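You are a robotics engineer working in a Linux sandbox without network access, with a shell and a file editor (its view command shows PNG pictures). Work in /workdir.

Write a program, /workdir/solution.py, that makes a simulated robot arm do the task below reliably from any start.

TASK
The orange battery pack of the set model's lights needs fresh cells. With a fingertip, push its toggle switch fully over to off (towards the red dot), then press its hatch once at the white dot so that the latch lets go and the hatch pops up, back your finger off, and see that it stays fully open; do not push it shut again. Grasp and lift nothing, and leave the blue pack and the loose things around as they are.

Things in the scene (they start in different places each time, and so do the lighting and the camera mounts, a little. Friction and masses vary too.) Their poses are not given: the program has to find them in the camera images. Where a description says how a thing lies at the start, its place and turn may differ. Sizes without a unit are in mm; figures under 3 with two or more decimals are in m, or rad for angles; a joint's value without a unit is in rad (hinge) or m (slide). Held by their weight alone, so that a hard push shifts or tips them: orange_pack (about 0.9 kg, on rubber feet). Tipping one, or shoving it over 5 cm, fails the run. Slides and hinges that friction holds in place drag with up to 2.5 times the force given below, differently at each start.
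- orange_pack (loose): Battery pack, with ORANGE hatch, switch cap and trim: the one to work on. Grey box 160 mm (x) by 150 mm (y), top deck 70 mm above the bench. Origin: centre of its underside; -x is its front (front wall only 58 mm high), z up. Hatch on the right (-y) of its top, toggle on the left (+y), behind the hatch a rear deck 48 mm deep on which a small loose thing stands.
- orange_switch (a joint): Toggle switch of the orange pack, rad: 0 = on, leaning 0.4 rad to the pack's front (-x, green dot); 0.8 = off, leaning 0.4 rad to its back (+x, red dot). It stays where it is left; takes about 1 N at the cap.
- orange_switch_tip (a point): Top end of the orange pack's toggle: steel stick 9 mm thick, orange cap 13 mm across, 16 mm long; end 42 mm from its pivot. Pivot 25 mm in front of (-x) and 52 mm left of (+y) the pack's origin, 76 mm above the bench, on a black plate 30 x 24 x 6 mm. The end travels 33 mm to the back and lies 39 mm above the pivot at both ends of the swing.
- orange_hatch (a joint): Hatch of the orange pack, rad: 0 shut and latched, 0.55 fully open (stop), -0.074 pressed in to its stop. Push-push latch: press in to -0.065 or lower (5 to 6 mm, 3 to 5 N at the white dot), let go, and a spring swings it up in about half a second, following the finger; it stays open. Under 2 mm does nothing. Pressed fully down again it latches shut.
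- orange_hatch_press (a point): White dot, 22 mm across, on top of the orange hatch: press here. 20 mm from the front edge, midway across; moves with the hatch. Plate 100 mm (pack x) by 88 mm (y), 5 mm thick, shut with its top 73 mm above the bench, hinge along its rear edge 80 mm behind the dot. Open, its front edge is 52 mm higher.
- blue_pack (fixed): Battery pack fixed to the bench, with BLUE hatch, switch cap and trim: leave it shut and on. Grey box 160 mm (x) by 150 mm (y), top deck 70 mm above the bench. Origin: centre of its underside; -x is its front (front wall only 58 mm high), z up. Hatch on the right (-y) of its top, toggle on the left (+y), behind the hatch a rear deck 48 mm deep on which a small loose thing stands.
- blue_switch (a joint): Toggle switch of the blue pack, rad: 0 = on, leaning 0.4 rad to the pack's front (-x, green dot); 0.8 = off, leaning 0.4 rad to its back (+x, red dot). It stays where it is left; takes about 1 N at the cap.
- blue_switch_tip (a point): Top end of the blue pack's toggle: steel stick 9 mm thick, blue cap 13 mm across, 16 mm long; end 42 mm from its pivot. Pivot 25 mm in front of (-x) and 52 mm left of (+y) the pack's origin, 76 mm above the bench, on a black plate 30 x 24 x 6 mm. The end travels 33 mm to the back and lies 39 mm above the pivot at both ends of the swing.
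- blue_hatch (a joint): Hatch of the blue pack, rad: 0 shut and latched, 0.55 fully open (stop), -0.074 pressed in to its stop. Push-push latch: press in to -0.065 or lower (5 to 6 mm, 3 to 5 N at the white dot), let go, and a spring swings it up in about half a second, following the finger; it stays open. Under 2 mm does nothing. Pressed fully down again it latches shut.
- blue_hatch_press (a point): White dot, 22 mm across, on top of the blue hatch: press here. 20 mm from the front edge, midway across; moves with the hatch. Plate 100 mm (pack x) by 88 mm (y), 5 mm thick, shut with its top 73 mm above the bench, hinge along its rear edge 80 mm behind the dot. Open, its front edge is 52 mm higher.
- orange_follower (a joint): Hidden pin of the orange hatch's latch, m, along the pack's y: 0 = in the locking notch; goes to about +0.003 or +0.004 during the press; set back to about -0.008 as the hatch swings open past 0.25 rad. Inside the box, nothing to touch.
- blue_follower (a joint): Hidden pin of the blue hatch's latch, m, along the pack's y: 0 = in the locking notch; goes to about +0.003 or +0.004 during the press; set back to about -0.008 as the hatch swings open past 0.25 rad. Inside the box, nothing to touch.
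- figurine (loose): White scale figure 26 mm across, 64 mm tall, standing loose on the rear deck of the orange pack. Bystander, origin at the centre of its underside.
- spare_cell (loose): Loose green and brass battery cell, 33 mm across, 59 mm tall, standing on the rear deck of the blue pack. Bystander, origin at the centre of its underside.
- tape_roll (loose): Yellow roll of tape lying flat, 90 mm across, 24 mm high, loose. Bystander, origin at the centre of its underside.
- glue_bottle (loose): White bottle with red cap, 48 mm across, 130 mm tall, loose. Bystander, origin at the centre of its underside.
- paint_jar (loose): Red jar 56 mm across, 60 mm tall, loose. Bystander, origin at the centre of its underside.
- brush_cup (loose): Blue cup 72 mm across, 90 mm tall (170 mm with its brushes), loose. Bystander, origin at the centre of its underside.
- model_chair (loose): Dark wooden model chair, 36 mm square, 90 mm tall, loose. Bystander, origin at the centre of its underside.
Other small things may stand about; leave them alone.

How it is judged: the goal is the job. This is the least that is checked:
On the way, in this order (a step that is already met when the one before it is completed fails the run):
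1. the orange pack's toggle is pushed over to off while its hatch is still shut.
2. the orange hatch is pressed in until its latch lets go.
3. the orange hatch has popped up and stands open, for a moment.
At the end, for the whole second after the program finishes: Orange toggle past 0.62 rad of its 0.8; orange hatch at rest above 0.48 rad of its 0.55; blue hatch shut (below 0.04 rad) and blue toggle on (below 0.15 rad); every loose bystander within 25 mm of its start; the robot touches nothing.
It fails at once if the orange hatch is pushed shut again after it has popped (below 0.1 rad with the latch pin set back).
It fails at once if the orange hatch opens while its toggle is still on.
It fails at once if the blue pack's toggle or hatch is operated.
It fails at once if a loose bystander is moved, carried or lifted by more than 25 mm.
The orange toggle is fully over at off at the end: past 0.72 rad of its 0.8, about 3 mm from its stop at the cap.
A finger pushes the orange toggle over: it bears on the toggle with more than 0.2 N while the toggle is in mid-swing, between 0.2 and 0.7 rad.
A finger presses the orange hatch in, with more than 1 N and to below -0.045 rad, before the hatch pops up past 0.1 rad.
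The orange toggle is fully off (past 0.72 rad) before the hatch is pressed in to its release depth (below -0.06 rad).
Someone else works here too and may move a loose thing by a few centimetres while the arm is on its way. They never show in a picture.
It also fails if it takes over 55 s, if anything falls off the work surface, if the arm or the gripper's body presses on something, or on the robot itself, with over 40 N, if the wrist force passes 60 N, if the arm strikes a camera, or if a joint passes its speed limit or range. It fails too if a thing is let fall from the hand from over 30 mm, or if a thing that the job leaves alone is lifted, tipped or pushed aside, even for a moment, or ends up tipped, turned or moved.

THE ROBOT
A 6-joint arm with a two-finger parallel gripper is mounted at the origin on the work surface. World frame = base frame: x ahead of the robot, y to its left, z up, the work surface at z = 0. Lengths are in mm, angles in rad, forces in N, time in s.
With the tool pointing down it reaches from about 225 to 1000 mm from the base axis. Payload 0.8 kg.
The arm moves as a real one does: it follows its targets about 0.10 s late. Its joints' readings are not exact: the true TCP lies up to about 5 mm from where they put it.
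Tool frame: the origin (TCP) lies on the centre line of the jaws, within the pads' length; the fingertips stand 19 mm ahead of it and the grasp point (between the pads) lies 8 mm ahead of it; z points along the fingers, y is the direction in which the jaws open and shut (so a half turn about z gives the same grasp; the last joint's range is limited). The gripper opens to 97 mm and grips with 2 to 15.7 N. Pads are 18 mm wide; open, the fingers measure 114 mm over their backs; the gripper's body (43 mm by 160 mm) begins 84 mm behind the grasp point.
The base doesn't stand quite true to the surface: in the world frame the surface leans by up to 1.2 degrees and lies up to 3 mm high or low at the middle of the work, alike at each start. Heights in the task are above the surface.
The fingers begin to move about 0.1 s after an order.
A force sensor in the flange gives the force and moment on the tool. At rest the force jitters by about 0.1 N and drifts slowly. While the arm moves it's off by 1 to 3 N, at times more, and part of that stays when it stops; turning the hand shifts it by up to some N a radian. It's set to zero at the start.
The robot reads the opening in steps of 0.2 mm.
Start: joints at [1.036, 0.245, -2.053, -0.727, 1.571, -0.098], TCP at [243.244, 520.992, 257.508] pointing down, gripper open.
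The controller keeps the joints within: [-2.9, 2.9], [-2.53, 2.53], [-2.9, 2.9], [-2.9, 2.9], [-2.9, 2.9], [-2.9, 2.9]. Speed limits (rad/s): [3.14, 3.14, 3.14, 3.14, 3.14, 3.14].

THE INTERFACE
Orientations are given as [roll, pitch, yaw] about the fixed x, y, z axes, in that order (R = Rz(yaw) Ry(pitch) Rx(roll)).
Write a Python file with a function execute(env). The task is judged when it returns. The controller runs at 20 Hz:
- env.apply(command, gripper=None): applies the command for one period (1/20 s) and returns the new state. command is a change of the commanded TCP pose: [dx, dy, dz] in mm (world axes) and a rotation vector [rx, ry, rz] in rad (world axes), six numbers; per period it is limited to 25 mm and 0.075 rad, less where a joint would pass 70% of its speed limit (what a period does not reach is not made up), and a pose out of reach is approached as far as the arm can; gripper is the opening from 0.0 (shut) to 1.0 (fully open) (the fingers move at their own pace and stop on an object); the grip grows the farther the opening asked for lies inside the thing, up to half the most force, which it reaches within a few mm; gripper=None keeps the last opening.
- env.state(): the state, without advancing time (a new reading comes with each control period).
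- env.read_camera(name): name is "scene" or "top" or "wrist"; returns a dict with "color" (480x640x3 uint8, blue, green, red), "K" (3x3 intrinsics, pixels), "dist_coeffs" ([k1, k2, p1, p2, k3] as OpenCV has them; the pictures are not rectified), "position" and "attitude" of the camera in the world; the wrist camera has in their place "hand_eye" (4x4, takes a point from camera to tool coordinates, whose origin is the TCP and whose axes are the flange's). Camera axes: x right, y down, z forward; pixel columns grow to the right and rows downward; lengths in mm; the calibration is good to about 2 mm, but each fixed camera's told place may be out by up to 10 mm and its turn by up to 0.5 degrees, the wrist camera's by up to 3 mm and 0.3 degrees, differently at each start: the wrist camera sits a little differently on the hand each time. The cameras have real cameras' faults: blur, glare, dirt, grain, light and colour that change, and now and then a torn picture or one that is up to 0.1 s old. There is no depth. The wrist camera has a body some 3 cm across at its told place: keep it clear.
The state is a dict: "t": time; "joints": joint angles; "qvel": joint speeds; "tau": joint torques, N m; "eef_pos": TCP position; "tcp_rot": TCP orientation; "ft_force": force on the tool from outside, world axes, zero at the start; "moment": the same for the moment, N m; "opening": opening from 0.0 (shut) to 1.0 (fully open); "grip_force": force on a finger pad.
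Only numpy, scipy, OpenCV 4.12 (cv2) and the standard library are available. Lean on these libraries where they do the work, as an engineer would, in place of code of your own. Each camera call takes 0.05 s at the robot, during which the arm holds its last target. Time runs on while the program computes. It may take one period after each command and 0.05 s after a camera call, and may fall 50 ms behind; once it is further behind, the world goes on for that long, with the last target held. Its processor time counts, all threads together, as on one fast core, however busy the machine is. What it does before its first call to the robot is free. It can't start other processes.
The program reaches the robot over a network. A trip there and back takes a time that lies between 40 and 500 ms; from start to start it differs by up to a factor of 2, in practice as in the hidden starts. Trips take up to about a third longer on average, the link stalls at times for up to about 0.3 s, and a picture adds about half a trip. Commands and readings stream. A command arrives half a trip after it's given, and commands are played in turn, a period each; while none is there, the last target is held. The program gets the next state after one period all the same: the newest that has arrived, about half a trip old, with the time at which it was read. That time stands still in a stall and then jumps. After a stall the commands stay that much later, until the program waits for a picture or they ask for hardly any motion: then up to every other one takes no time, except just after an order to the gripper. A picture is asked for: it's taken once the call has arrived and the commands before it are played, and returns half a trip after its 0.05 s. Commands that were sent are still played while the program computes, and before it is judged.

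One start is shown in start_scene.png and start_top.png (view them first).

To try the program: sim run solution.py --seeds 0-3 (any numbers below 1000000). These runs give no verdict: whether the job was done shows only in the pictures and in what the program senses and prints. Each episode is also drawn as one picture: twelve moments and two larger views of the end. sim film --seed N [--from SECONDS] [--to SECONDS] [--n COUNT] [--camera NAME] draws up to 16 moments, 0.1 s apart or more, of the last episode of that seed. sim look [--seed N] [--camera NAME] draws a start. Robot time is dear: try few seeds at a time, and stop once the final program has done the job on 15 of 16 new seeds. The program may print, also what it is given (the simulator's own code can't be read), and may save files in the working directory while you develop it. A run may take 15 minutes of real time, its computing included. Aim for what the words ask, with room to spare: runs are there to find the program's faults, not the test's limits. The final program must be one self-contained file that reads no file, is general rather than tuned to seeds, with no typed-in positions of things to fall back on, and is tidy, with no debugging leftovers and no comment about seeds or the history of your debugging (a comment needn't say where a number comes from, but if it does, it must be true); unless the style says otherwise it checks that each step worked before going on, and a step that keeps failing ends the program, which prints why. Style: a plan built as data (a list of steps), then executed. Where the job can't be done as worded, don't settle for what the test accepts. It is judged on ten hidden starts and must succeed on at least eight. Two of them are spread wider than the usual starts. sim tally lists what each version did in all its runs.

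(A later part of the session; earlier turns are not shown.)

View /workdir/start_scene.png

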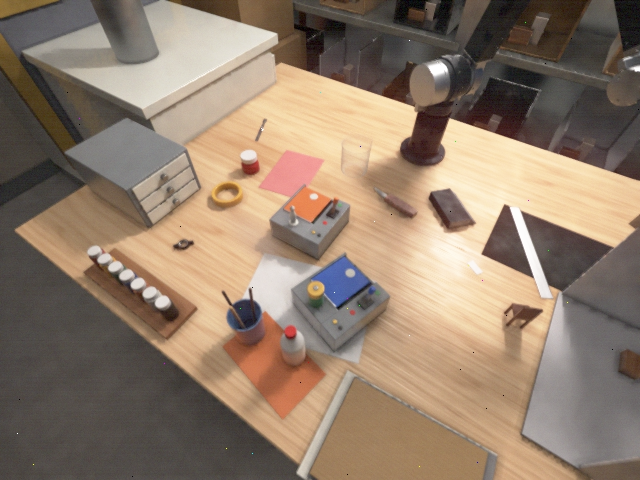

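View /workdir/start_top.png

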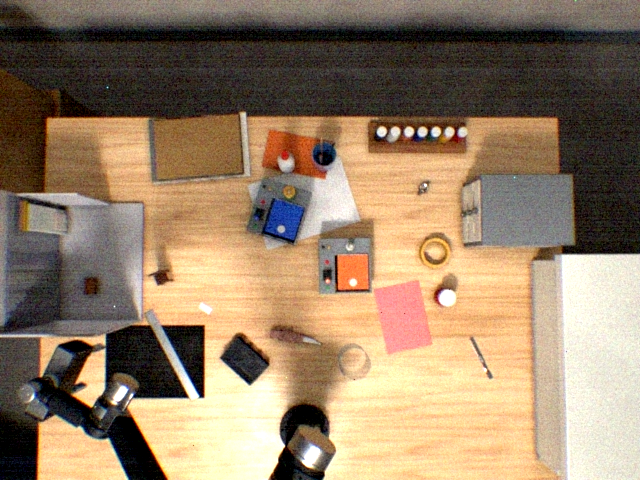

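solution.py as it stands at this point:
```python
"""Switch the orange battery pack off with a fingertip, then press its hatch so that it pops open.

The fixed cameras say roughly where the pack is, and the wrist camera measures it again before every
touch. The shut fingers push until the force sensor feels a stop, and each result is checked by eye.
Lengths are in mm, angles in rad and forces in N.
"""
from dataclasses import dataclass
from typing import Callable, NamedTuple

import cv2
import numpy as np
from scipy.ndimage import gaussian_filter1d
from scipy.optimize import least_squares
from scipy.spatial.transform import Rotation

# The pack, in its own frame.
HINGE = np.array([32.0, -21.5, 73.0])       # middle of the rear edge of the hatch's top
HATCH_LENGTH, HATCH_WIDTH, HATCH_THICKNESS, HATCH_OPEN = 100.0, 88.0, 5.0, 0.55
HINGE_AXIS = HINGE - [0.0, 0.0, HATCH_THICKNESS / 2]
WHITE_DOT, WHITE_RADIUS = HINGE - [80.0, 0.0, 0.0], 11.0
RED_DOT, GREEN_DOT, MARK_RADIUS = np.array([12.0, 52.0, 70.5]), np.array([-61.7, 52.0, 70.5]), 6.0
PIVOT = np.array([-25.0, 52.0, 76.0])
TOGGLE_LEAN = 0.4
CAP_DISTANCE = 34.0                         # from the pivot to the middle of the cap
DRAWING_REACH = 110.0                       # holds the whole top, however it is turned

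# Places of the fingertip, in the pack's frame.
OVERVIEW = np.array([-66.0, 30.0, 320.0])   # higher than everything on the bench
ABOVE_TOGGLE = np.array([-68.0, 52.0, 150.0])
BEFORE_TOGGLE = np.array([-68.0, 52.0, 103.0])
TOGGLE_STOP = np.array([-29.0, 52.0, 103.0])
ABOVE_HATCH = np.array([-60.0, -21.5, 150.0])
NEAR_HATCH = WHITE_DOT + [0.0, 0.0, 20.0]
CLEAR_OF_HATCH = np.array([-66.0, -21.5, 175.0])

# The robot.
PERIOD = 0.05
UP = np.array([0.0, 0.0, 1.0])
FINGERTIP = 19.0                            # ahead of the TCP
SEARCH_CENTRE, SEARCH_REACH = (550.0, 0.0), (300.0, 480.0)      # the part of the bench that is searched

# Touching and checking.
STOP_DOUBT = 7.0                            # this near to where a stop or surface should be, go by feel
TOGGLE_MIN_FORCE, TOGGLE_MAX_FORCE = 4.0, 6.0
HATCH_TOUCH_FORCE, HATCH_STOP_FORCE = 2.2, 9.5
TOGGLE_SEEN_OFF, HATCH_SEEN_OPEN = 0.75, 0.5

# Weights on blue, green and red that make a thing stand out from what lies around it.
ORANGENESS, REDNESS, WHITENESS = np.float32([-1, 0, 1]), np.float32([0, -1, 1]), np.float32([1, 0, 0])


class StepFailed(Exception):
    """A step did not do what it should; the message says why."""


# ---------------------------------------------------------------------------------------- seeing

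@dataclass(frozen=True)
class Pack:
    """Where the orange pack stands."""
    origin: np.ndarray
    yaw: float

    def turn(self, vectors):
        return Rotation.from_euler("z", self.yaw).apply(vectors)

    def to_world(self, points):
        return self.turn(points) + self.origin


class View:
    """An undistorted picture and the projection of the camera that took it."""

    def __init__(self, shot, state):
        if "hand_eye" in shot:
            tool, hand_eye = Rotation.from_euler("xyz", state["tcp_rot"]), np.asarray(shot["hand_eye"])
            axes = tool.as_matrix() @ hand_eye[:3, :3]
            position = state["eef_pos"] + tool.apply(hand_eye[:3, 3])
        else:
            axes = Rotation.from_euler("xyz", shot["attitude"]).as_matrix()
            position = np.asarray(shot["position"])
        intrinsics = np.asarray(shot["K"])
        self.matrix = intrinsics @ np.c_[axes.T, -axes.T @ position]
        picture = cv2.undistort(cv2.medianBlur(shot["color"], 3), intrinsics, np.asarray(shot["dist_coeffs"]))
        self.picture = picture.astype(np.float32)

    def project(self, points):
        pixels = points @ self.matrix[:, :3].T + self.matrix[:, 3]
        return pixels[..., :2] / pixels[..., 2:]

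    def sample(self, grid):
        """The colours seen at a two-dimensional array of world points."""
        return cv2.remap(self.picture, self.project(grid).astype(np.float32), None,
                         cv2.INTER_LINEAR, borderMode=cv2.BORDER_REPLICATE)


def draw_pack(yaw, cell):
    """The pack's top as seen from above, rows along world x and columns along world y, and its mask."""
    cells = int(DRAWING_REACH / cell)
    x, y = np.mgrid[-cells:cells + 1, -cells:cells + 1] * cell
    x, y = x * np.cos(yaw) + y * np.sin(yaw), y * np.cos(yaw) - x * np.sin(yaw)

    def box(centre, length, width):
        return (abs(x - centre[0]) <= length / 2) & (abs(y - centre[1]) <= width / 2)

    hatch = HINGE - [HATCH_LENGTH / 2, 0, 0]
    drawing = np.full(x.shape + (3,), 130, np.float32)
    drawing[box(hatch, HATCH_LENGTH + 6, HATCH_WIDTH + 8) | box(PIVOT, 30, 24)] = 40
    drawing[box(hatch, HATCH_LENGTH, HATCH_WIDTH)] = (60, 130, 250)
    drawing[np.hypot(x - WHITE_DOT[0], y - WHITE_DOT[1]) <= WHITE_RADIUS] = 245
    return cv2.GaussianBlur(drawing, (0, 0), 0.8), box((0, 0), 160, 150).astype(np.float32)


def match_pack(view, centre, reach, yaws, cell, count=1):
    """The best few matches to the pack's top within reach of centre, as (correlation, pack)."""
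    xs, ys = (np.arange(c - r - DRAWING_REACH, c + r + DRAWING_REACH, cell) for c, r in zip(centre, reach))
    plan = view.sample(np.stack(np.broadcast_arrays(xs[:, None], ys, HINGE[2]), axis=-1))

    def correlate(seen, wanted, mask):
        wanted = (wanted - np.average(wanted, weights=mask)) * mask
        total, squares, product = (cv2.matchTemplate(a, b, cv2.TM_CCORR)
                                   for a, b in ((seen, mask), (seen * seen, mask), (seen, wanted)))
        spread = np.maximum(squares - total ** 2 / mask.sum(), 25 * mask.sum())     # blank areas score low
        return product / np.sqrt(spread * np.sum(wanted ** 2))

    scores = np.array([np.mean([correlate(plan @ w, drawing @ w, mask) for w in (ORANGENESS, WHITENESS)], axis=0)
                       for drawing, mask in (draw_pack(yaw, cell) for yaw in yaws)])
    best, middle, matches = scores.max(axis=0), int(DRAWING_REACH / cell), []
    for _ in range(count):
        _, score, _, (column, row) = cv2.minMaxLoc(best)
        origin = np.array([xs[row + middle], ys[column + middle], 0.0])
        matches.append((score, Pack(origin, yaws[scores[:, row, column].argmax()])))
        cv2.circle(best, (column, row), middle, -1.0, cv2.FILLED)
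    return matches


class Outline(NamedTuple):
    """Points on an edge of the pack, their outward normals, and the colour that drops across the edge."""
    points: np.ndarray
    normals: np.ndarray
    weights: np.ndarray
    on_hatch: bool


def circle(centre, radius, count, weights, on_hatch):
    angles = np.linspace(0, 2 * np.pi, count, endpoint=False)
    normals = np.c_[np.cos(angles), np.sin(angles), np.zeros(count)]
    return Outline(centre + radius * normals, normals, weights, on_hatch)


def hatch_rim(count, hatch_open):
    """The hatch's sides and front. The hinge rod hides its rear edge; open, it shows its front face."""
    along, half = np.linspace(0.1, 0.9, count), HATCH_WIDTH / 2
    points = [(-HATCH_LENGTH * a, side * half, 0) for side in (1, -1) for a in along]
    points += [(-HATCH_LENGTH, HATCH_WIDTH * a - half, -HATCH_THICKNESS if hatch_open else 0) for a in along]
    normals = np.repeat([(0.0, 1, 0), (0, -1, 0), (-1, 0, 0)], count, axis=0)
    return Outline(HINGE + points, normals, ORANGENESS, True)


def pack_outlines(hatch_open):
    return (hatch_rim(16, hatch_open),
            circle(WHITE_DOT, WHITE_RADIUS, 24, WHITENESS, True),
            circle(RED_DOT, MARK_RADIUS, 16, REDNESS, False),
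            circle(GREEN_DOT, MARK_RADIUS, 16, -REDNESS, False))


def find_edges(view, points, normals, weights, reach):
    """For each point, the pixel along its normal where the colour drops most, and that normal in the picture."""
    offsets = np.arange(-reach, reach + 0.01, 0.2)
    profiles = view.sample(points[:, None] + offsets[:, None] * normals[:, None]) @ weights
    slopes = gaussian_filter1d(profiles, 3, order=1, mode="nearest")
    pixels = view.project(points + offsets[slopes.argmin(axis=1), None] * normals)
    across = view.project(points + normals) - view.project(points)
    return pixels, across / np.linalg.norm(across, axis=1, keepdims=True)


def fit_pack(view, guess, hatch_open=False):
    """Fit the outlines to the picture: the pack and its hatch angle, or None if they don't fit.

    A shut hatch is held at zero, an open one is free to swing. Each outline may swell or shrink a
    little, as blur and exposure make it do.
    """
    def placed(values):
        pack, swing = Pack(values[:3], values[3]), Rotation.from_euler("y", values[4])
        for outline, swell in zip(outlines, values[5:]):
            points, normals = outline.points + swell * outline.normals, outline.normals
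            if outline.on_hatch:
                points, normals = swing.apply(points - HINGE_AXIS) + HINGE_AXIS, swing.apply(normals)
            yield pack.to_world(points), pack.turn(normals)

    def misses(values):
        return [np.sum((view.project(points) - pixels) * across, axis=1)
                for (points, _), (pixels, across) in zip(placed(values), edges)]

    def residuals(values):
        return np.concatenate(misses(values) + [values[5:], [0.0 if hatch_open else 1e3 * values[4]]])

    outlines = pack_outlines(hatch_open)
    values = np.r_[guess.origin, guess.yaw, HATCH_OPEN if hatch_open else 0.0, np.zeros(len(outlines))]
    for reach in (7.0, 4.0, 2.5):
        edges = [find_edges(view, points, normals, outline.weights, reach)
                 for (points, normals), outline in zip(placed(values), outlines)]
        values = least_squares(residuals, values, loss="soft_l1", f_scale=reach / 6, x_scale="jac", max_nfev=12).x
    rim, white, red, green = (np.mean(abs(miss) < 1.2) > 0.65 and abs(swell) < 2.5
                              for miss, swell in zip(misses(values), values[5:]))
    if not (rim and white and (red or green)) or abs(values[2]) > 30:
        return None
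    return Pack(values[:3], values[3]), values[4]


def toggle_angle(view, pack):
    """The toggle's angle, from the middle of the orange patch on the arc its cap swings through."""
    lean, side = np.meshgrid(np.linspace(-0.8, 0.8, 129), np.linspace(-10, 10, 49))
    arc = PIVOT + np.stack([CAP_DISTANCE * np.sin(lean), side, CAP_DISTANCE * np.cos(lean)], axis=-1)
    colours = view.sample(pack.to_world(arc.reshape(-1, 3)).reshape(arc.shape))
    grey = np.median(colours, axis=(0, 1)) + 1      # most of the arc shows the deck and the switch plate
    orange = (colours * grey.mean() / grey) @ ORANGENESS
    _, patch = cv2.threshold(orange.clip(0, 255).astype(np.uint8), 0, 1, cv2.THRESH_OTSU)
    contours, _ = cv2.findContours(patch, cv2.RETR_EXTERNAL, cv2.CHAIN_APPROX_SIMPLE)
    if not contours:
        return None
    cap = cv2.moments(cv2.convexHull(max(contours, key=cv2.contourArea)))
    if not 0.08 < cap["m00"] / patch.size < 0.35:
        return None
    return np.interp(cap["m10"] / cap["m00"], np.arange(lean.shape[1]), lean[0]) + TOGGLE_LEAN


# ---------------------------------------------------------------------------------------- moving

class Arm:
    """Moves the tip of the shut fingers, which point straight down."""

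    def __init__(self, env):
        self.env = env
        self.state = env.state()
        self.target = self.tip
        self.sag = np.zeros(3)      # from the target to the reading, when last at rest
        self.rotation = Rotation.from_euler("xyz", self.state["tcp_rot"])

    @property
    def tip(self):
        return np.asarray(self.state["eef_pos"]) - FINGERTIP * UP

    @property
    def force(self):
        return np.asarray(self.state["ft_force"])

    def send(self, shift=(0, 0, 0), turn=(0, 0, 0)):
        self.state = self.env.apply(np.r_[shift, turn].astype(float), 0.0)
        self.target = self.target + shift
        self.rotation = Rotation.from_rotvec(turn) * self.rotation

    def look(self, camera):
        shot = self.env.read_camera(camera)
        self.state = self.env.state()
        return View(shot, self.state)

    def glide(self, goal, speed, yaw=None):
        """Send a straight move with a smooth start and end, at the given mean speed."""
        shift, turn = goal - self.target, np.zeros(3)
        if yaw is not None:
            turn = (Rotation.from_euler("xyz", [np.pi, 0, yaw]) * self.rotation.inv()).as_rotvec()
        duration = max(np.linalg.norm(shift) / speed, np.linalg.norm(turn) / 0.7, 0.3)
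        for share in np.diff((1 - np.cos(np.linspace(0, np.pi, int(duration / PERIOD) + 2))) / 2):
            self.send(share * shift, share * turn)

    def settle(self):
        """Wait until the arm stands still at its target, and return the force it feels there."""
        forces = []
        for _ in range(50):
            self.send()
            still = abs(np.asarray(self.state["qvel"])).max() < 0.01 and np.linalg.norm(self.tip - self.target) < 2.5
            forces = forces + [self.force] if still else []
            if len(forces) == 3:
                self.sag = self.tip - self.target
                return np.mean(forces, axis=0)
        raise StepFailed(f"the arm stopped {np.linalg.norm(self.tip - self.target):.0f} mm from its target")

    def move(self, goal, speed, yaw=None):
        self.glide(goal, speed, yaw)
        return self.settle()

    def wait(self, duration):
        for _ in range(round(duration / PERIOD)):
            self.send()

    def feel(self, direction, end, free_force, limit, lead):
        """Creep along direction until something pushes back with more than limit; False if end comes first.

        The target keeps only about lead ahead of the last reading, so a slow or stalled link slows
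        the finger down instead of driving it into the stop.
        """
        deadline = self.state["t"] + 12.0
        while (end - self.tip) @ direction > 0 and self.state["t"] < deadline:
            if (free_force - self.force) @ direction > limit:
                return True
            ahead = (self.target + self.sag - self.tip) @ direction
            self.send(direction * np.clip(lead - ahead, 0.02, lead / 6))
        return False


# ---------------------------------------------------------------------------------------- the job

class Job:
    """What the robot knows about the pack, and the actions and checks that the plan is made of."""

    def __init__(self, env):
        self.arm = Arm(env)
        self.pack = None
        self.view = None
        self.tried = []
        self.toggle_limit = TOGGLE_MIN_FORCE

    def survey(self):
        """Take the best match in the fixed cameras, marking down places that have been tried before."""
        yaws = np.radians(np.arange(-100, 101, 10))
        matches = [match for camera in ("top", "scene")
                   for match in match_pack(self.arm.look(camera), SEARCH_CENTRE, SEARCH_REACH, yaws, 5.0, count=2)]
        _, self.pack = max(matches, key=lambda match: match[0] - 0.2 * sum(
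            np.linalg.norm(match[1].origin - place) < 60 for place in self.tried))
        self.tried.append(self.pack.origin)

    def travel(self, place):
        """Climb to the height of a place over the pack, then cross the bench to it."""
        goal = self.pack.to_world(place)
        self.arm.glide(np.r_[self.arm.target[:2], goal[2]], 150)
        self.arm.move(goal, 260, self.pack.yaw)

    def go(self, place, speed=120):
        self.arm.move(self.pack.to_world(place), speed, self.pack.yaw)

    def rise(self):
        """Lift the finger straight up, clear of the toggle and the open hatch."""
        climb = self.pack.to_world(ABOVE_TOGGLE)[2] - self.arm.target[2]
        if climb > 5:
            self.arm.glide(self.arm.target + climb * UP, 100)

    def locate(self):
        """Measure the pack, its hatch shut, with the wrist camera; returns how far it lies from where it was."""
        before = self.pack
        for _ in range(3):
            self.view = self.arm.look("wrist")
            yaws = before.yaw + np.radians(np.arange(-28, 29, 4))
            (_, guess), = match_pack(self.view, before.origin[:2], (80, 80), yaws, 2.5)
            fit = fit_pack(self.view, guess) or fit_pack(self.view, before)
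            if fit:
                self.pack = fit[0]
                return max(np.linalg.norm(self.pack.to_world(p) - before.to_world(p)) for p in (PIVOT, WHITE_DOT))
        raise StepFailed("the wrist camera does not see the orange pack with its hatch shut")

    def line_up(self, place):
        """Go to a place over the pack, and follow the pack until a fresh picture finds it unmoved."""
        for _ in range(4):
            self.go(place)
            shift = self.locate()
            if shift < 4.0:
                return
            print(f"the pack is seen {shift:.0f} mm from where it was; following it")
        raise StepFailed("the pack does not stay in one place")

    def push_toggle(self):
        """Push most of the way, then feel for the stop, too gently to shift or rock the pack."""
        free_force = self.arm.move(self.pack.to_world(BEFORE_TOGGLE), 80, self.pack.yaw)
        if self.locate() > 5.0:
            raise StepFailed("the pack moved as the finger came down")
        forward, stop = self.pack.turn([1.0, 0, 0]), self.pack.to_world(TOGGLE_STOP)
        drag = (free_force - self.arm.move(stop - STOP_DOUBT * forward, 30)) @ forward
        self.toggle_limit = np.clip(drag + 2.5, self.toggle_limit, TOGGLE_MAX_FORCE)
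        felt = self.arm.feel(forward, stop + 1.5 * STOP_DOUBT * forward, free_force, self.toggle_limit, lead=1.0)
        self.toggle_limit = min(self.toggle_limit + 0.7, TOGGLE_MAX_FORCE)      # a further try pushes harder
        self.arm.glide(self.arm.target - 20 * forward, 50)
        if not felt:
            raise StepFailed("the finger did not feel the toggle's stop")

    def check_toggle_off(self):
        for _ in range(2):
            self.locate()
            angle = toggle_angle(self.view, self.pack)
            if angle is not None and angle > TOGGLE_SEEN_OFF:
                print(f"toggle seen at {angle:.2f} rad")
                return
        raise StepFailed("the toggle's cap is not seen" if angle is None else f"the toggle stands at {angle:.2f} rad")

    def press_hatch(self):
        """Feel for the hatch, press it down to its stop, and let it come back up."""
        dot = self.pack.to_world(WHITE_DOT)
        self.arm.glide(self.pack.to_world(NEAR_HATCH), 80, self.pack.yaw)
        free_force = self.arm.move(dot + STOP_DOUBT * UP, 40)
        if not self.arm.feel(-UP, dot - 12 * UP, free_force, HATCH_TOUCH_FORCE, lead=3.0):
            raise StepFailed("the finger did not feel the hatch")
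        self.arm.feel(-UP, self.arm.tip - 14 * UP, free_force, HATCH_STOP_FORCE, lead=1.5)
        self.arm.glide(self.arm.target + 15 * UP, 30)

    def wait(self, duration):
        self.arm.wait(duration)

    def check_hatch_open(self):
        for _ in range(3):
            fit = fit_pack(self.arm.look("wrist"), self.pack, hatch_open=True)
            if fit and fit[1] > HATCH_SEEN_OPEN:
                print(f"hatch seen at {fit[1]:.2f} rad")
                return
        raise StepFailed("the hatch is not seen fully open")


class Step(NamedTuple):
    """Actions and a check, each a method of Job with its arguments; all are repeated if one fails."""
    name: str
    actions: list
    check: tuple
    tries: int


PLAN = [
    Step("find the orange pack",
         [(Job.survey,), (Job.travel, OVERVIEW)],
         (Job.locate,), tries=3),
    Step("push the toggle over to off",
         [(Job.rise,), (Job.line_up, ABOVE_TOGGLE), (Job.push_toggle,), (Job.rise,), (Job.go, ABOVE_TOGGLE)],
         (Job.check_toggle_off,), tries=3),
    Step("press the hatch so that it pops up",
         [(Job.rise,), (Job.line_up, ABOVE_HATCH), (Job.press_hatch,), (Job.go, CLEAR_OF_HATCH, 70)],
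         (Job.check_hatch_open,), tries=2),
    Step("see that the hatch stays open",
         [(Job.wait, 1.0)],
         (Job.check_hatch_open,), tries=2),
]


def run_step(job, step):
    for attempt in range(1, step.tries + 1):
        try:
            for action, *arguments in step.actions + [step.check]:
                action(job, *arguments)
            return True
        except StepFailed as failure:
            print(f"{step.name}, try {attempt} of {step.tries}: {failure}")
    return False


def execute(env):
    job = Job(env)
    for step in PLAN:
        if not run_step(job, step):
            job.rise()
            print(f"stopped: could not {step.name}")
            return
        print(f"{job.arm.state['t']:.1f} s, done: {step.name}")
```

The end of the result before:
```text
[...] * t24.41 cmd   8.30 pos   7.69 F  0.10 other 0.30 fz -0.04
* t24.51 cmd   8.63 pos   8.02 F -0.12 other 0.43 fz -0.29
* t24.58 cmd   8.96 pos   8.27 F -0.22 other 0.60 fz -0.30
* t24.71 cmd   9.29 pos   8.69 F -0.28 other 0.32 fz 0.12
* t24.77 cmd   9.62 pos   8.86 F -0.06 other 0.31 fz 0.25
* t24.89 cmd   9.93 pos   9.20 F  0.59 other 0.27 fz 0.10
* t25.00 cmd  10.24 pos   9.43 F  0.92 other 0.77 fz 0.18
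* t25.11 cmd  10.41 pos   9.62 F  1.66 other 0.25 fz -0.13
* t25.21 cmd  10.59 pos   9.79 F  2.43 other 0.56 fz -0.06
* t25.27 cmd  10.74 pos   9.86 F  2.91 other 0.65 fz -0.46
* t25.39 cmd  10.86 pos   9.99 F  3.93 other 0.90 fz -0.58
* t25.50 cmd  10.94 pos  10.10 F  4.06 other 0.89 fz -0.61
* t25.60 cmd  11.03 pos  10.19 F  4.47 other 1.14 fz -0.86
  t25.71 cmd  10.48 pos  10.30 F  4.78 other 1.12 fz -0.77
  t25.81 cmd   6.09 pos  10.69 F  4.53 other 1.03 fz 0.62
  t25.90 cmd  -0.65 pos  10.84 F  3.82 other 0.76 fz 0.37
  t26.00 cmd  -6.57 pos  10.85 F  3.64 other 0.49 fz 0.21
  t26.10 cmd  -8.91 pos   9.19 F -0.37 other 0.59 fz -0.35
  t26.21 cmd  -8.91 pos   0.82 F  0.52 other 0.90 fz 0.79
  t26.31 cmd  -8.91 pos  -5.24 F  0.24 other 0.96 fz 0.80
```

```bash
cd /workdir; python3 - <<'E'
import pickle,glob,numpy as np
for f in sorted(glob.glob('d/log_*')):
    L=pickle.load(open(f,'rb'));i,j,d,ff,r=L['feel'][0]
    F=np.array([(ff-s['ft_force'])@d for c,s in L['st'][i-3:j]]);P=np.array([s['eef_pos']@d for c,s in L['st'][i-3:j]]);P-=P[0]
    drag=F[:3].mean();S=np.convolve(F,np.ones(3)/3)[:len(F)]
    stop=P[-1] if r else 10.3
    pre=P<stop-0.8
    print(f,'drag %.2f  highest before stop: raw %+.2f mean3 %+.2f'%(drag,(F-drag)[pre].max(),(S-drag)[pre].max()),[round(P[np.argmax(S>drag+t)]-stop,2) for t in (1.2,1.5,1.8)])
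E
```

```text
d/log_442188.pkl drag 1.67  highest before stop: raw +0.61 mean3 +0.54 [np.float64(-0.15), np.float64(-0.13), np.float64(0.0)]
d/log_452327.pkl drag 2.48  highest before stop: raw +0.35 mean3 +0.27 [np.float64(-0.12), np.float64(-0.06), np.float64(0.0)]
d/log_454660.pkl drag 1.82  highest before stop: raw +0.68 mean3 +0.36 [np.float64(-0.13), np.float64(-0.09), np.float64(-0.06)]
d/log_456802.pkl drag 1.50  highest before stop: raw +0.39 mean3 +0.32 [np.float64(-0.15), np.float64(-0.05), np.float64(-0.05)]
Traceback (most recent call last):
  File "<stdin>", line 8, in <module>
ValueError: zero-size array to reduction operation maximum which has no identity
```

```bash
cd /workdir; python3 - <<'E'
import pickle,glob,numpy as np
for f in sorted(glob.glob('d/log_*'))[4:]:
    L=pickle.load(open(f,'rb'));i,j,d,ff,r=L['feel'][0]
    F=np.array([(ff-s['ft_force'])@d for c,s in L['st'][i-3:j]]);P=np.array([s['eef_pos']@d for c,s in L['st'][i-3:j]]);P-=P[0]
    drag=F[:3].mean();S=np.convolve(F,np.ones(3)/3)[:len(F)]
    stop=P[-1] if r else 10.3
    pre=P<max(stop-0.8,.05)
    print(f,'drag %.2f  highest before stop: raw %+.2f mean3 %+.2f'%(drag,(F-drag)[pre].max(),(S-drag)[pre].max()),[float(round(P[np.argmax(S>drag+t)]-stop,2)) for t in (1.2,1.5,1.8)])
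E
```

```text
d/log_465388.pkl drag 1.43  highest before stop: raw +0.25 mean3 +0.11 [-0.17, -0.1, -0.1]
d/log_465785.pkl drag 1.73  highest before stop: raw +0.58 mean3 +0.54 [-0.3, -0.22, -0.18]
d/log_470447.pkl drag 2.04  highest before stop: raw +0.56 mean3 +0.47 [-0.12, -0.05, 0.0]
d/log_477851.pkl drag 1.02  highest before stop: raw +1.21 mean3 +0.82 [-0.41, -0.35, -0.26]
```

```bash
cd /workdir; python3 - <<'E'
s=open('solution.py').read()
def R(a,b):
    global s
    assert s.count(a)==1,a
    s=s.replace(a,b)
R("TOGGLE_MIN_FORCE, TOGGLE_MAX_FORCE = 4.0, 6.0\n","TOGGLE_MIN_FORCE, TOGGLE_MAX_FORCE = 2.2, 6.0\nTOGGLE_STOP_RISE = 1.4                      # above the toggle's drag; small, as the pack slides easily\n")
R("drag + 2.5","drag + TOGGLE_STOP_RISE")
R("felt = self.arm.feel(forward, stop + 1.5 * STOP_DOUBT * forward","self.arm.feel(forward, stop + STOP_DOUBT * forward")
R("self.toggle_limit + 0.7","self.toggle_limit + 1.0")
R('''        if not felt:
            raise StepFailed("the finger did not feel the toggle's stop")
''','')
R("then feel for the stop, too gently to shift or rock the pack.","measure the toggle's drag there, then feel gently for the stop.")
R('''        deadline = self.state["t"] + 12.0
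''','''        deadline, pushes = self.state["t"] + 12.0, []
''')
R('''            if (free_force - self.force) @ direction > limit:
''','''            pushes.append((free_force - self.force) @ direction)
            if np.mean(pushes[-3:]) > limit:
''')
R("HATCH_STOP_FORCE = 2.2, 9.5","HATCH_STOP_FORCE = 2.0, 9.0")
R("            self.locate()\n            angle","            shift = self.locate()\n            angle")
R('''f"toggle seen at {angle:.2f} rad")''','''f"toggle seen at {angle:.2f} rad; the pack has shifted {shift:.1f} mm")''')
open('solution.py','w').write(s)
E
sim run solution.py --seeds 104 | grep -v done:; sim run solution.py --seeds 200-205 | grep -v "done:"
```

```text
seed 104: ran (27.28 s, 0.63 s of it while the program computed)
  peaks (forces smoothed over 0.04 s; joint_speed as a share of its limit): {'wrist_N': 11.88, 'joint_speed': 0.19}
  printed:
    toggle seen at 0.83 rad; the pack has shifted 0.6 mm
    hatch seen at 0.55 rad
    hatch seen at 0.55 rad
seed 104 drawn, picture: /workdir/pics/film_22_104.png
1 run
seed 200: ran (26.58 s, 0.58 s of it while the program computed)
  peaks (forces smoothed over 0.04 s; joint_speed as a share of its limit): {'wrist_N': 12.35, 'joint_speed': 0.2}
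  printed:
    toggle seen at 0.80 rad; the pack has shifted 0.4 mm
    hatch seen at 0.55 rad
    hatch seen at 0.55 rad
seed 201: ran (25.92 s, 0.6 s of it while the program computed)
  peaks (forces smoothed over 0.04 s; joint_speed as a share of its limit): {'wrist_N': 15.01, 'joint_speed': 0.22}
  printed:
    toggle seen at 0.79 rad; the pack has shifted 0.7 mm
    hatch seen at 0.54 rad
    hatch seen at 0.54 rad
seed 202: ran (25.43 s, 0.67 s of it while the program computed)
  peaks (forces smoothed over 0.04 s; joint_speed as a share of its limit): {'wrist_N': 12.85, 'joint_speed': 0.22}
  printed:
    toggle seen at 0.79 rad; the pack has shifted 0.3 mm
    hatch seen at 0.54 rad
    hatch seen at 0.54 rad
seed 203: ran (27.2 s, 0.58 s of it while the program computed)
  peaks (forces smoothed over 0.04 s; joint_speed as a share of its limit): {'wrist_N': 10.92, 'joint_speed': 0.19}
  printed:
    toggle seen at 0.79 rad; the pack has shifted 0.5 mm
    hatch seen at 0.54 rad
    hatch seen at 0.54 rad
seed 204: ran (26.68 s, 0.59 s of it while the program computed)
  peaks (forces smoothed over 0.04 s; joint_speed as a share of its limit): {'wrist_N': 12.48, 'joint_speed': 0.21}
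  printed:
    toggle seen at 0.84 rad; the pack has shifted 0.2 mm
    hatch seen at 0.56 rad
    hatch seen at 0.56 rad
seed 205: ran (28.47 s, 0.61 s of it while the program computed)
  peaks (forces smoothed over 0.04 s; joint_speed as a share of its limit): {'wrist_N': 13.63, 'joint_speed': 0.25}
  printed:
    toggle seen at 0.81 rad; the pack has shifted 0.3 mm
    hatch seen at 0.56 rad
    hatch seen at 0.56 rad
seed 200 drawn, picture: /workdir/pics/film_28_200.png
seed 201 drawn, picture: /workdir/pics/film_28_201.png
seed 202 drawn, picture: /workdir/pics/film_28_202.png
seed 203 drawn, picture: /workdir/pics/film_28_203.png
seed 204 drawn, picture: /workdir/pics/film_28_204.png
seed 205 drawn, picture: /workdir/pics/film_28_205.png
6 run
```

```bash
cd /workdir; sim run solution.py --seeds 206-215 | grep -v "done:\|printed"
```

```text
seed 206: ran (24.02 s, 0.66 s of it while the program computed)
  peaks (forces smoothed over 0.04 s; joint_speed as a share of its limit): {'wrist_N': 16.73, 'joint_speed': 0.23}
    toggle seen at 0.79 rad; the pack has shifted 0.9 mm
    hatch seen at 0.54 rad
    hatch seen at 0.54 rad
seed 207: ran (23.6 s, 0.61 s of it while the program computed)
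  peaks (forces smoothed over 0.04 s; joint_speed as a share of its limit): {'wrist_N': 15.83, 'joint_speed': 0.28}
    toggle seen at 0.79 rad; the pack has shifted 0.4 mm
    hatch seen at 0.55 rad
    hatch seen at 0.55 rad
seed 208: ran (27.35 s, 0.68 s of it while the program computed)
  peaks (forces smoothed over 0.04 s; joint_speed as a share of its limit): {'wrist_N': 13.02, 'joint_speed': 0.24}
    toggle seen at 0.77 rad; the pack has shifted 0.5 mm
    hatch seen at 0.53 rad
    hatch seen at 0.53 rad
seed 209: ran (27.16 s, 0.72 s of it while the program computed)
  peaks (forces smoothed over 0.04 s; joint_speed as a share of its limit): {'wrist_N': 15.01, 'joint_speed': 0.34}
    toggle seen at 0.81 rad; the pack has shifted 0.5 mm
    hatch seen at 0.55 rad
    hatch seen at 0.55 rad
seed 210: ran (26.52 s, 0.57 s of it while the program computed)
  peaks (forces smoothed over 0.04 s; joint_speed as a share of its limit): {'wrist_N': 12.84, 'joint_speed': 0.31}
    toggle seen at 0.83 rad; the pack has shifted 0.5 mm
    hatch seen at 0.55 rad
    hatch seen at 0.55 rad
seed 211: ran (25.56 s, 0.6 s of it while the program computed)
  peaks (forces smoothed over 0.04 s; joint_speed as a share of its limit): {'wrist_N': 14.25, 'joint_speed': 0.24}
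    toggle seen at 0.78 rad; the pack has shifted 0.3 mm
    hatch seen at 0.54 rad
    hatch seen at 0.54 rad
seed 212: ran (29.57 s, 0.6 s of it while the program computed)
  peaks (forces smoothed over 0.04 s; joint_speed as a share of its limit): {'wrist_N': 12.55, 'joint_speed': 0.35}
    toggle seen at 0.80 rad; the pack has shifted 0.8 mm
    hatch seen at 0.56 rad
    hatch seen at 0.56 rad
seed 213: ran (29.02 s, 0.61 s of it while the program computed)
  peaks (forces smoothed over 0.04 s; joint_speed as a share of its limit): {'wrist_N': 13.62, 'joint_speed': 0.3}
    toggle seen at 0.80 rad; the pack has shifted 0.5 mm
    hatch seen at 0.55 rad
    hatch seen at 0.55 rad
seed 214: ran (26.35 s, 0.62 s of it while the program computed)
  peaks (forces smoothed over 0.04 s; joint_speed as a share of its limit): {'wrist_N': 12.98, 'joint_speed': 0.25}
    toggle seen at 0.79 rad; the pack has shifted 0.9 mm
    hatch seen at 0.54 rad
    hatch seen at 0.54 rad
seed 215: ran (24.9 s, 0.6 s of it while the program computed)
  peaks (forces smoothed over 0.04 s; joint_speed as a share of its limit): {'wrist_N': 14.12, 'joint_speed': 0.23}
    toggle seen at 0.82 rad; the pack has shifted 0.4 mm
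    hatch seen at 0.55 rad
    hatch seen at 0.55 rad
seed 206 drawn, picture: /workdir/pics/film_38_206.png
seed 207 drawn, picture: /workdir/pics/film_38_207.png
seed 208 drawn, picture: /workdir/pics/film_38_208.png
seed 209 drawn, picture: /workdir/pics/film_38_209.png
seed 210 drawn, picture: /workdir/pics/film_38_210.png
seed 211 drawn, picture: /workdir/pics/film_38_211.png
seed 212 drawn, picture: /workdir/pics/film_38_212.png
seed 213 drawn, picture: /workdir/pics/film_38_213.png
seed 214 drawn, picture: /workdir/pics/film_38_214.png
seed 215 drawn, picture: /workdir/pics/film_38_215.png
10 run
```

```bash
cd /workdir; python3 - <<'E'
import cv2,glob,numpy as np
a=[];b=[]
for s in range(200,216):
    im=cv2.imread(glob.glob(f'pics/film_*_{s}.png')[0])
    a.append(im[675:975,130:470])
    b.append(np.hstack([im[:225,:300],im[450:675,900:]])[20:200])
g=lambda l,n:np.vstack([np.hstack(l[i:i+n]) for i in range(0,16,n)])
cv2.imwrite('m.png',g(a,4));cv2.imwrite('m2.png',cv2.resize(g(b,2),None,fx=1.3,fy=1.3))
E
sim tally; python3 -m pyflakes solution.py 2>&1 | head; awk 'length>120' solution.py; sed -n 1,52p solution.py
```

View /workdir/m.png

View /workdir/m2.png

```text
version 1, probe.py: 1 runs, on seeds 0; peak wrist force 1 N, highest fall 0 mm, largest shift of a thing to be left alone 0 mm
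version 2, probe2.py: 2 runs, on seeds 11,39; peak wrist force 1 N, highest fall 0 mm, largest shift of a thing to be left alone 0 mm
version 3, dev.py: 1 runs, on seeds 0; peak wrist force 12 N, highest fall 0 mm, largest shift of a thing to be left alone 0 mm
version 4, dev.py: 3 runs, on seeds 1-3; peak wrist force 15 N, highest fall 0 mm, largest shift of a thing to be left alone 0 mm
version 5, dev.py: 3 runs, on seeds 15,24,34; peak wrist force 16 N, highest fall 0 mm, largest shift of a thing to be left alone 0 mm
version 6, solution.py: 10 runs, on seeds 100-109; peak wrist force 15 N, highest fall 0 mm, largest shift of a thing to be left alone 6 mm
version 7, dev.py: 1 runs, on seeds 104; peak wrist force 12 N, highest fall 0 mm, largest shift of a thing to be left alone 6 mm
version 8, solution.py as it stands: 17 runs, on seeds 104,200-215; peak wrist force 17 N, highest fall 0 mm, largest shift of a thing to be left alone 1 mm
solution.py:8:1: 'typing.Callable' imported but unused
"""Switch the orange battery pack off with a fingertip, then press its hatch so that it pops open.

The fixed cameras say roughly where the pack is, and the wrist camera measures it again before every
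touch. The shut fingers push until the force sensor feels a stop, and each result is checked by eye.
Lengths are in mm, angles in rad and forces in N.
"""
from dataclasses import dataclass
from typing import Callable, NamedTuple

import cv2
import numpy as np
from scipy.ndimage import gaussian_filter1d
from scipy.optimize import least_squares
from scipy.spatial.transform import Rotation

# The pack, in its own frame.
HINGE = np.array([32.0, -21.5, 73.0])       # middle of the rear edge of the hatch's top
HATCH_LENGTH, HATCH_WIDTH, HATCH_THICKNESS, HATCH_OPEN = 100.0, 88.0, 5.0, 0.55
HINGE_AXIS = HINGE - [0.0, 0.0, HATCH_THICKNESS / 2]
WHITE_DOT, WHITE_RADIUS = HINGE - [80.0, 0.0, 0.0], 11.0
RED_DOT, GREEN_DOT, MARK_RADIUS = np.array([12.0, 52.0, 70.5]), np.array([-61.7, 52.0, 70.5]), 6.0
PIVOT = np.array([-25.0, 52.0, 76.0])
TOGGLE_LEAN = 0.4
CAP_DISTANCE = 34.0                         # from the pivot to the middle of the cap
DRAWING_REACH = 110.0                       # holds the whole top, however it is turned

# Places of the fingertip, in the pack's frame.
OVERVIEW = np.array([-66.0, 30.0, 320.0])   # higher than everything on the bench
ABOVE_TOGGLE = np.array([-68.0, 52.0, 150.0])
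BEFORE_TOGGLE = np.array([-68.0, 52.0, 103.0])
TOGGLE_STOP = np.array([-29.0, 52.0, 103.0])
ABOVE_HATCH = np.array([-60.0, -21.5, 150.0])
NEAR_HATCH = WHITE_DOT + [0.0, 0.0, 20.0]
CLEAR_OF_HATCH = np.array([-66.0, -21.5, 175.0])

# The robot.
PERIOD = 0.05
UP = np.array([0.0, 0.0, 1.0])
FINGERTIP = 19.0                            # ahead of the TCP
SEARCH_CENTRE, SEARCH_REACH = (550.0, 0.0), (300.0, 480.0)      # the part of the bench that is searched

# Touching and checking.
STOP_DOUBT = 7.0                            # this near to where a stop or surface should be, go by feel
TOGGLE_MIN_FORCE, TOGGLE_MAX_FORCE = 2.2, 6.0
TOGGLE_STOP_RISE = 1.4                      # above the toggle's drag; small, as the pack slides easily
HATCH_TOUCH_FORCE, HATCH_STOP_FORCE = 2.0, 9.0
TOGGLE_SEEN_OFF, HATCH_SEEN_OPEN = 0.75, 0.5

# Weights on blue, green and red that make a thing stand out from what lies around it.
ORANGENESS, REDNESS, WHITENESS = np.float32([-1, 0, 1]), np.float32([0, -1, 1]), np.float32([1, 0, 0])
```

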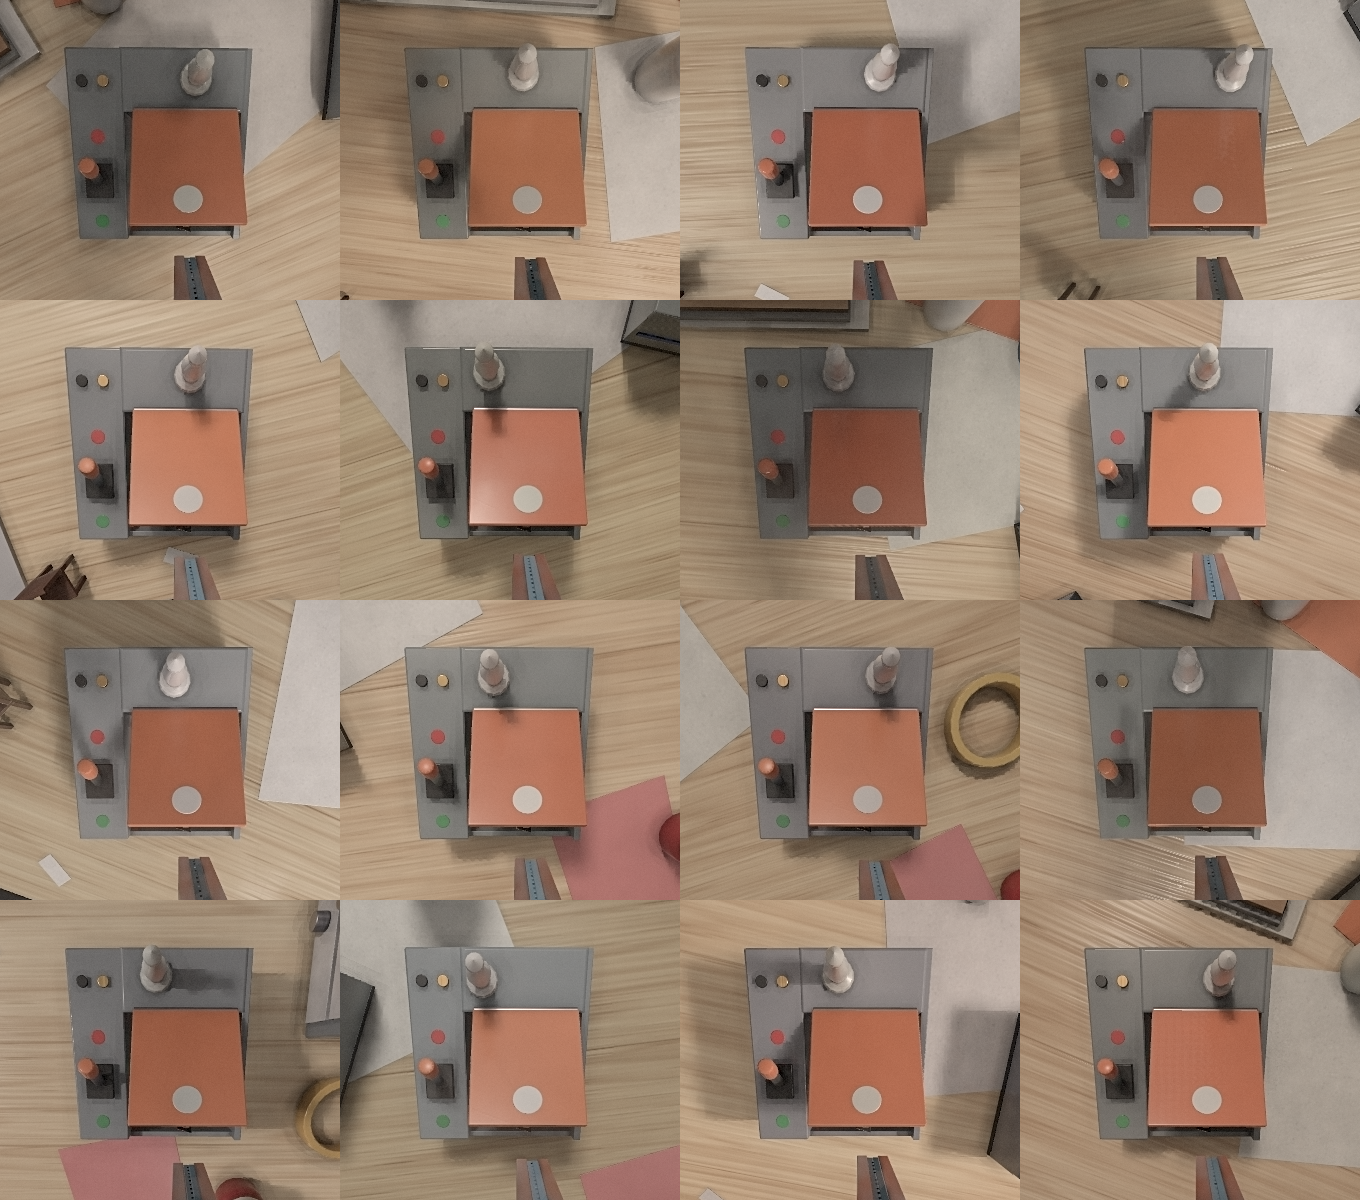

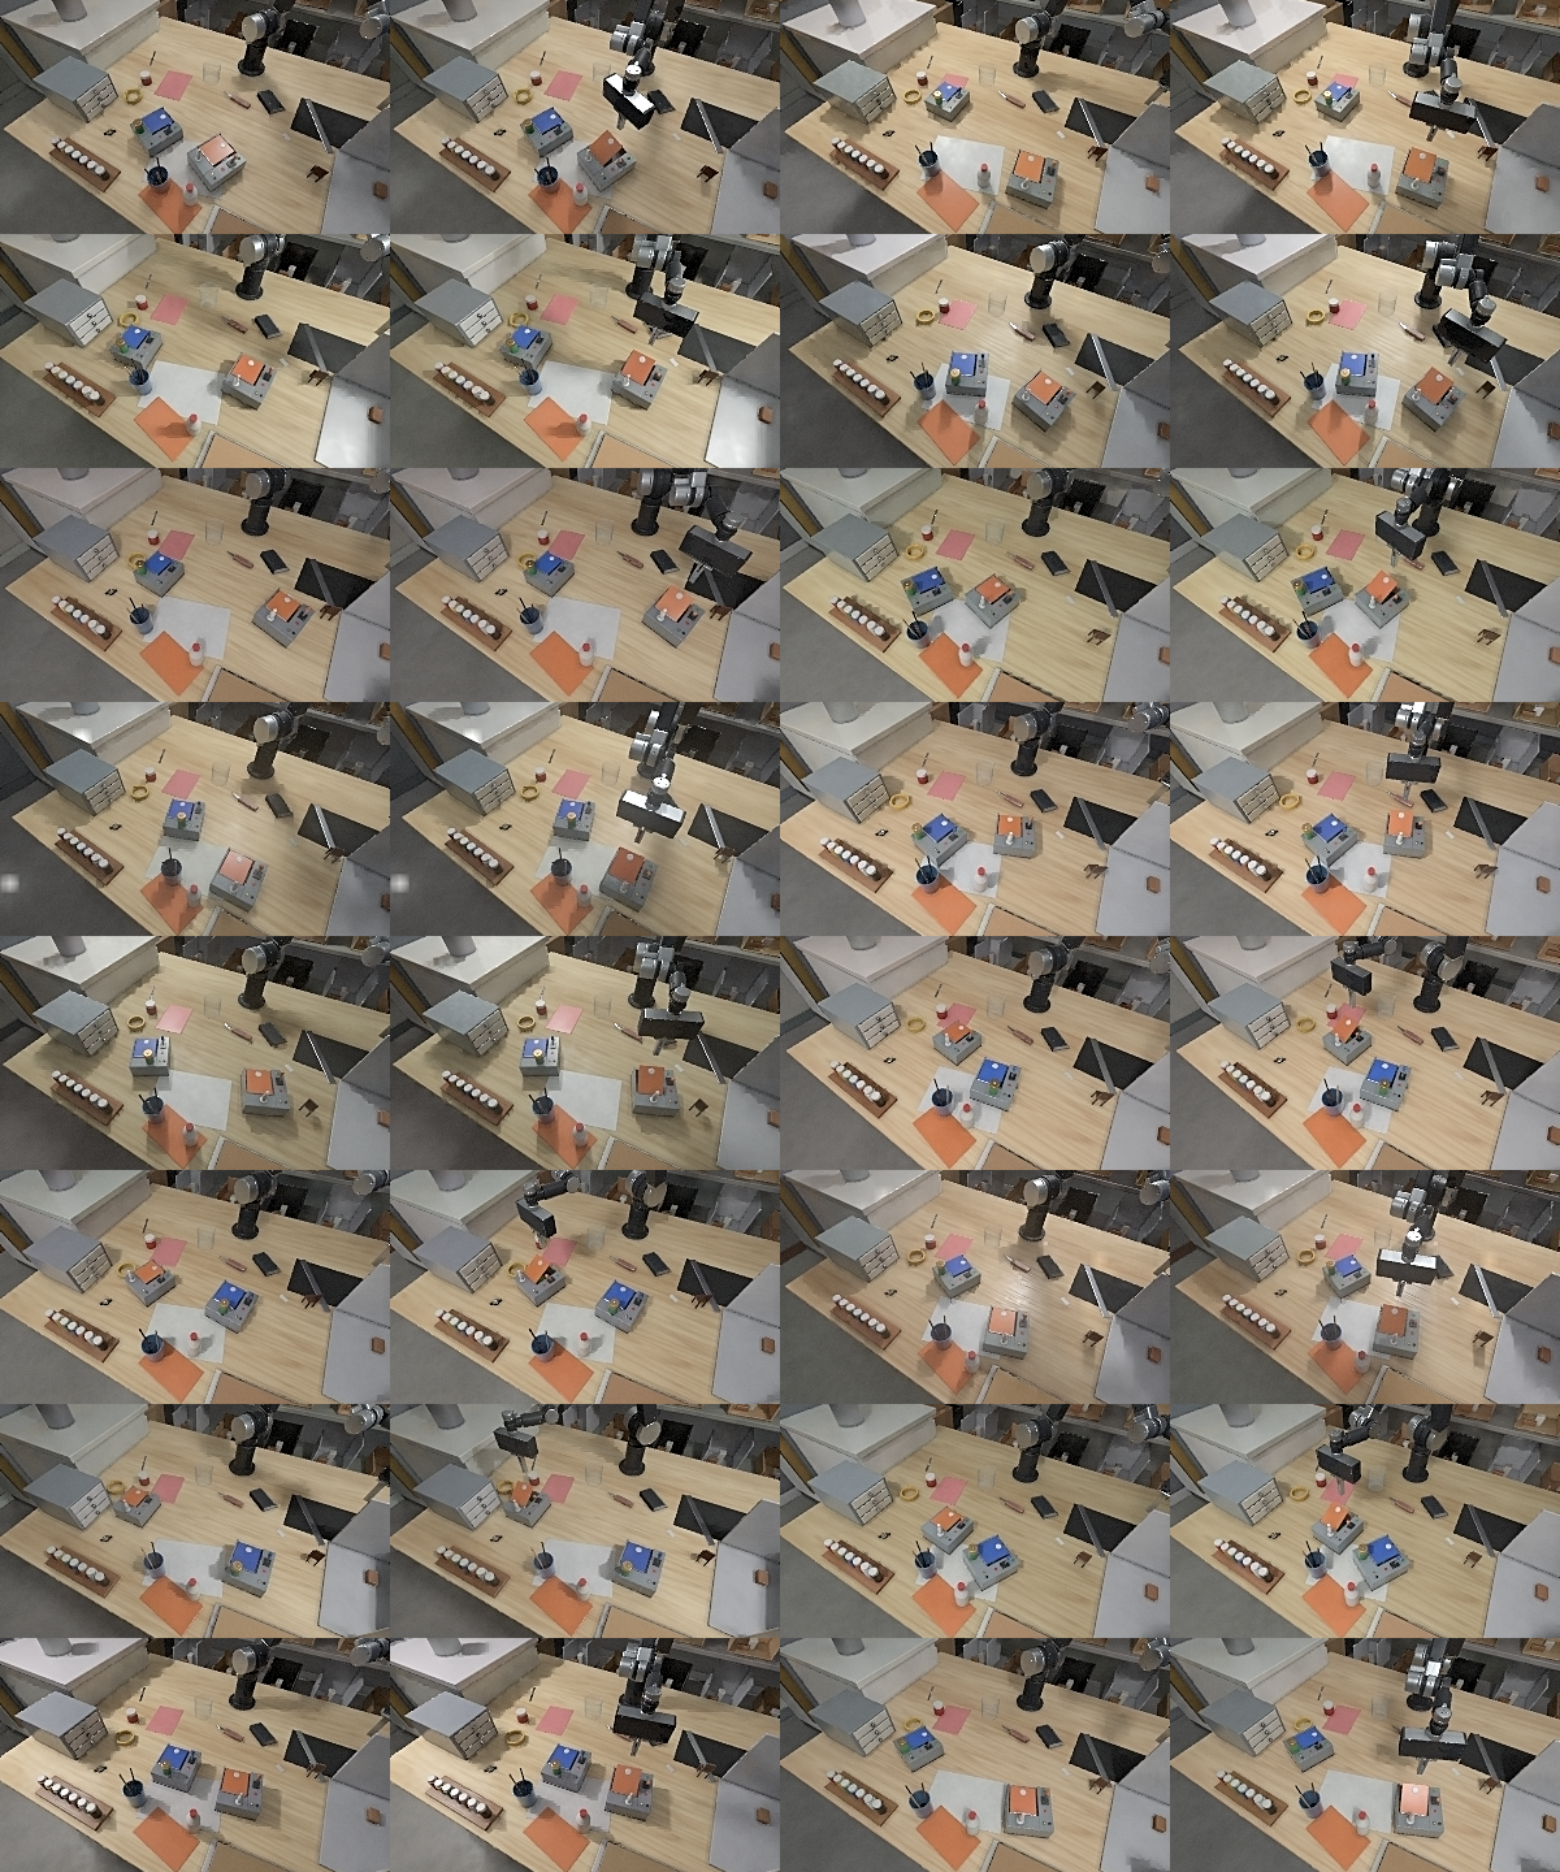

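```bash
cd /workdir; sed -i 's/from typing import Callable, NamedTuple/from typing import NamedTuple/' solution.py; python3 -m pyflakes solution.py; python3 -c "import solution; print([s.name for s in solution.PLAN])"; mkdir -p dev; mv probe*.py dev.py dev_tail.py t?.py top.py lay.py vis.py fit.py plot.py shots.py m.png m2.png o.txt d dev/; rm -rf __pycache__; ls
```

```text
['find the orange pack', 'push the toggle over to off', 'press the hatch so that it pops up', 'see that the hatch stays open']
dev
pics
solution.py
start_scene.png
start_top.png
```

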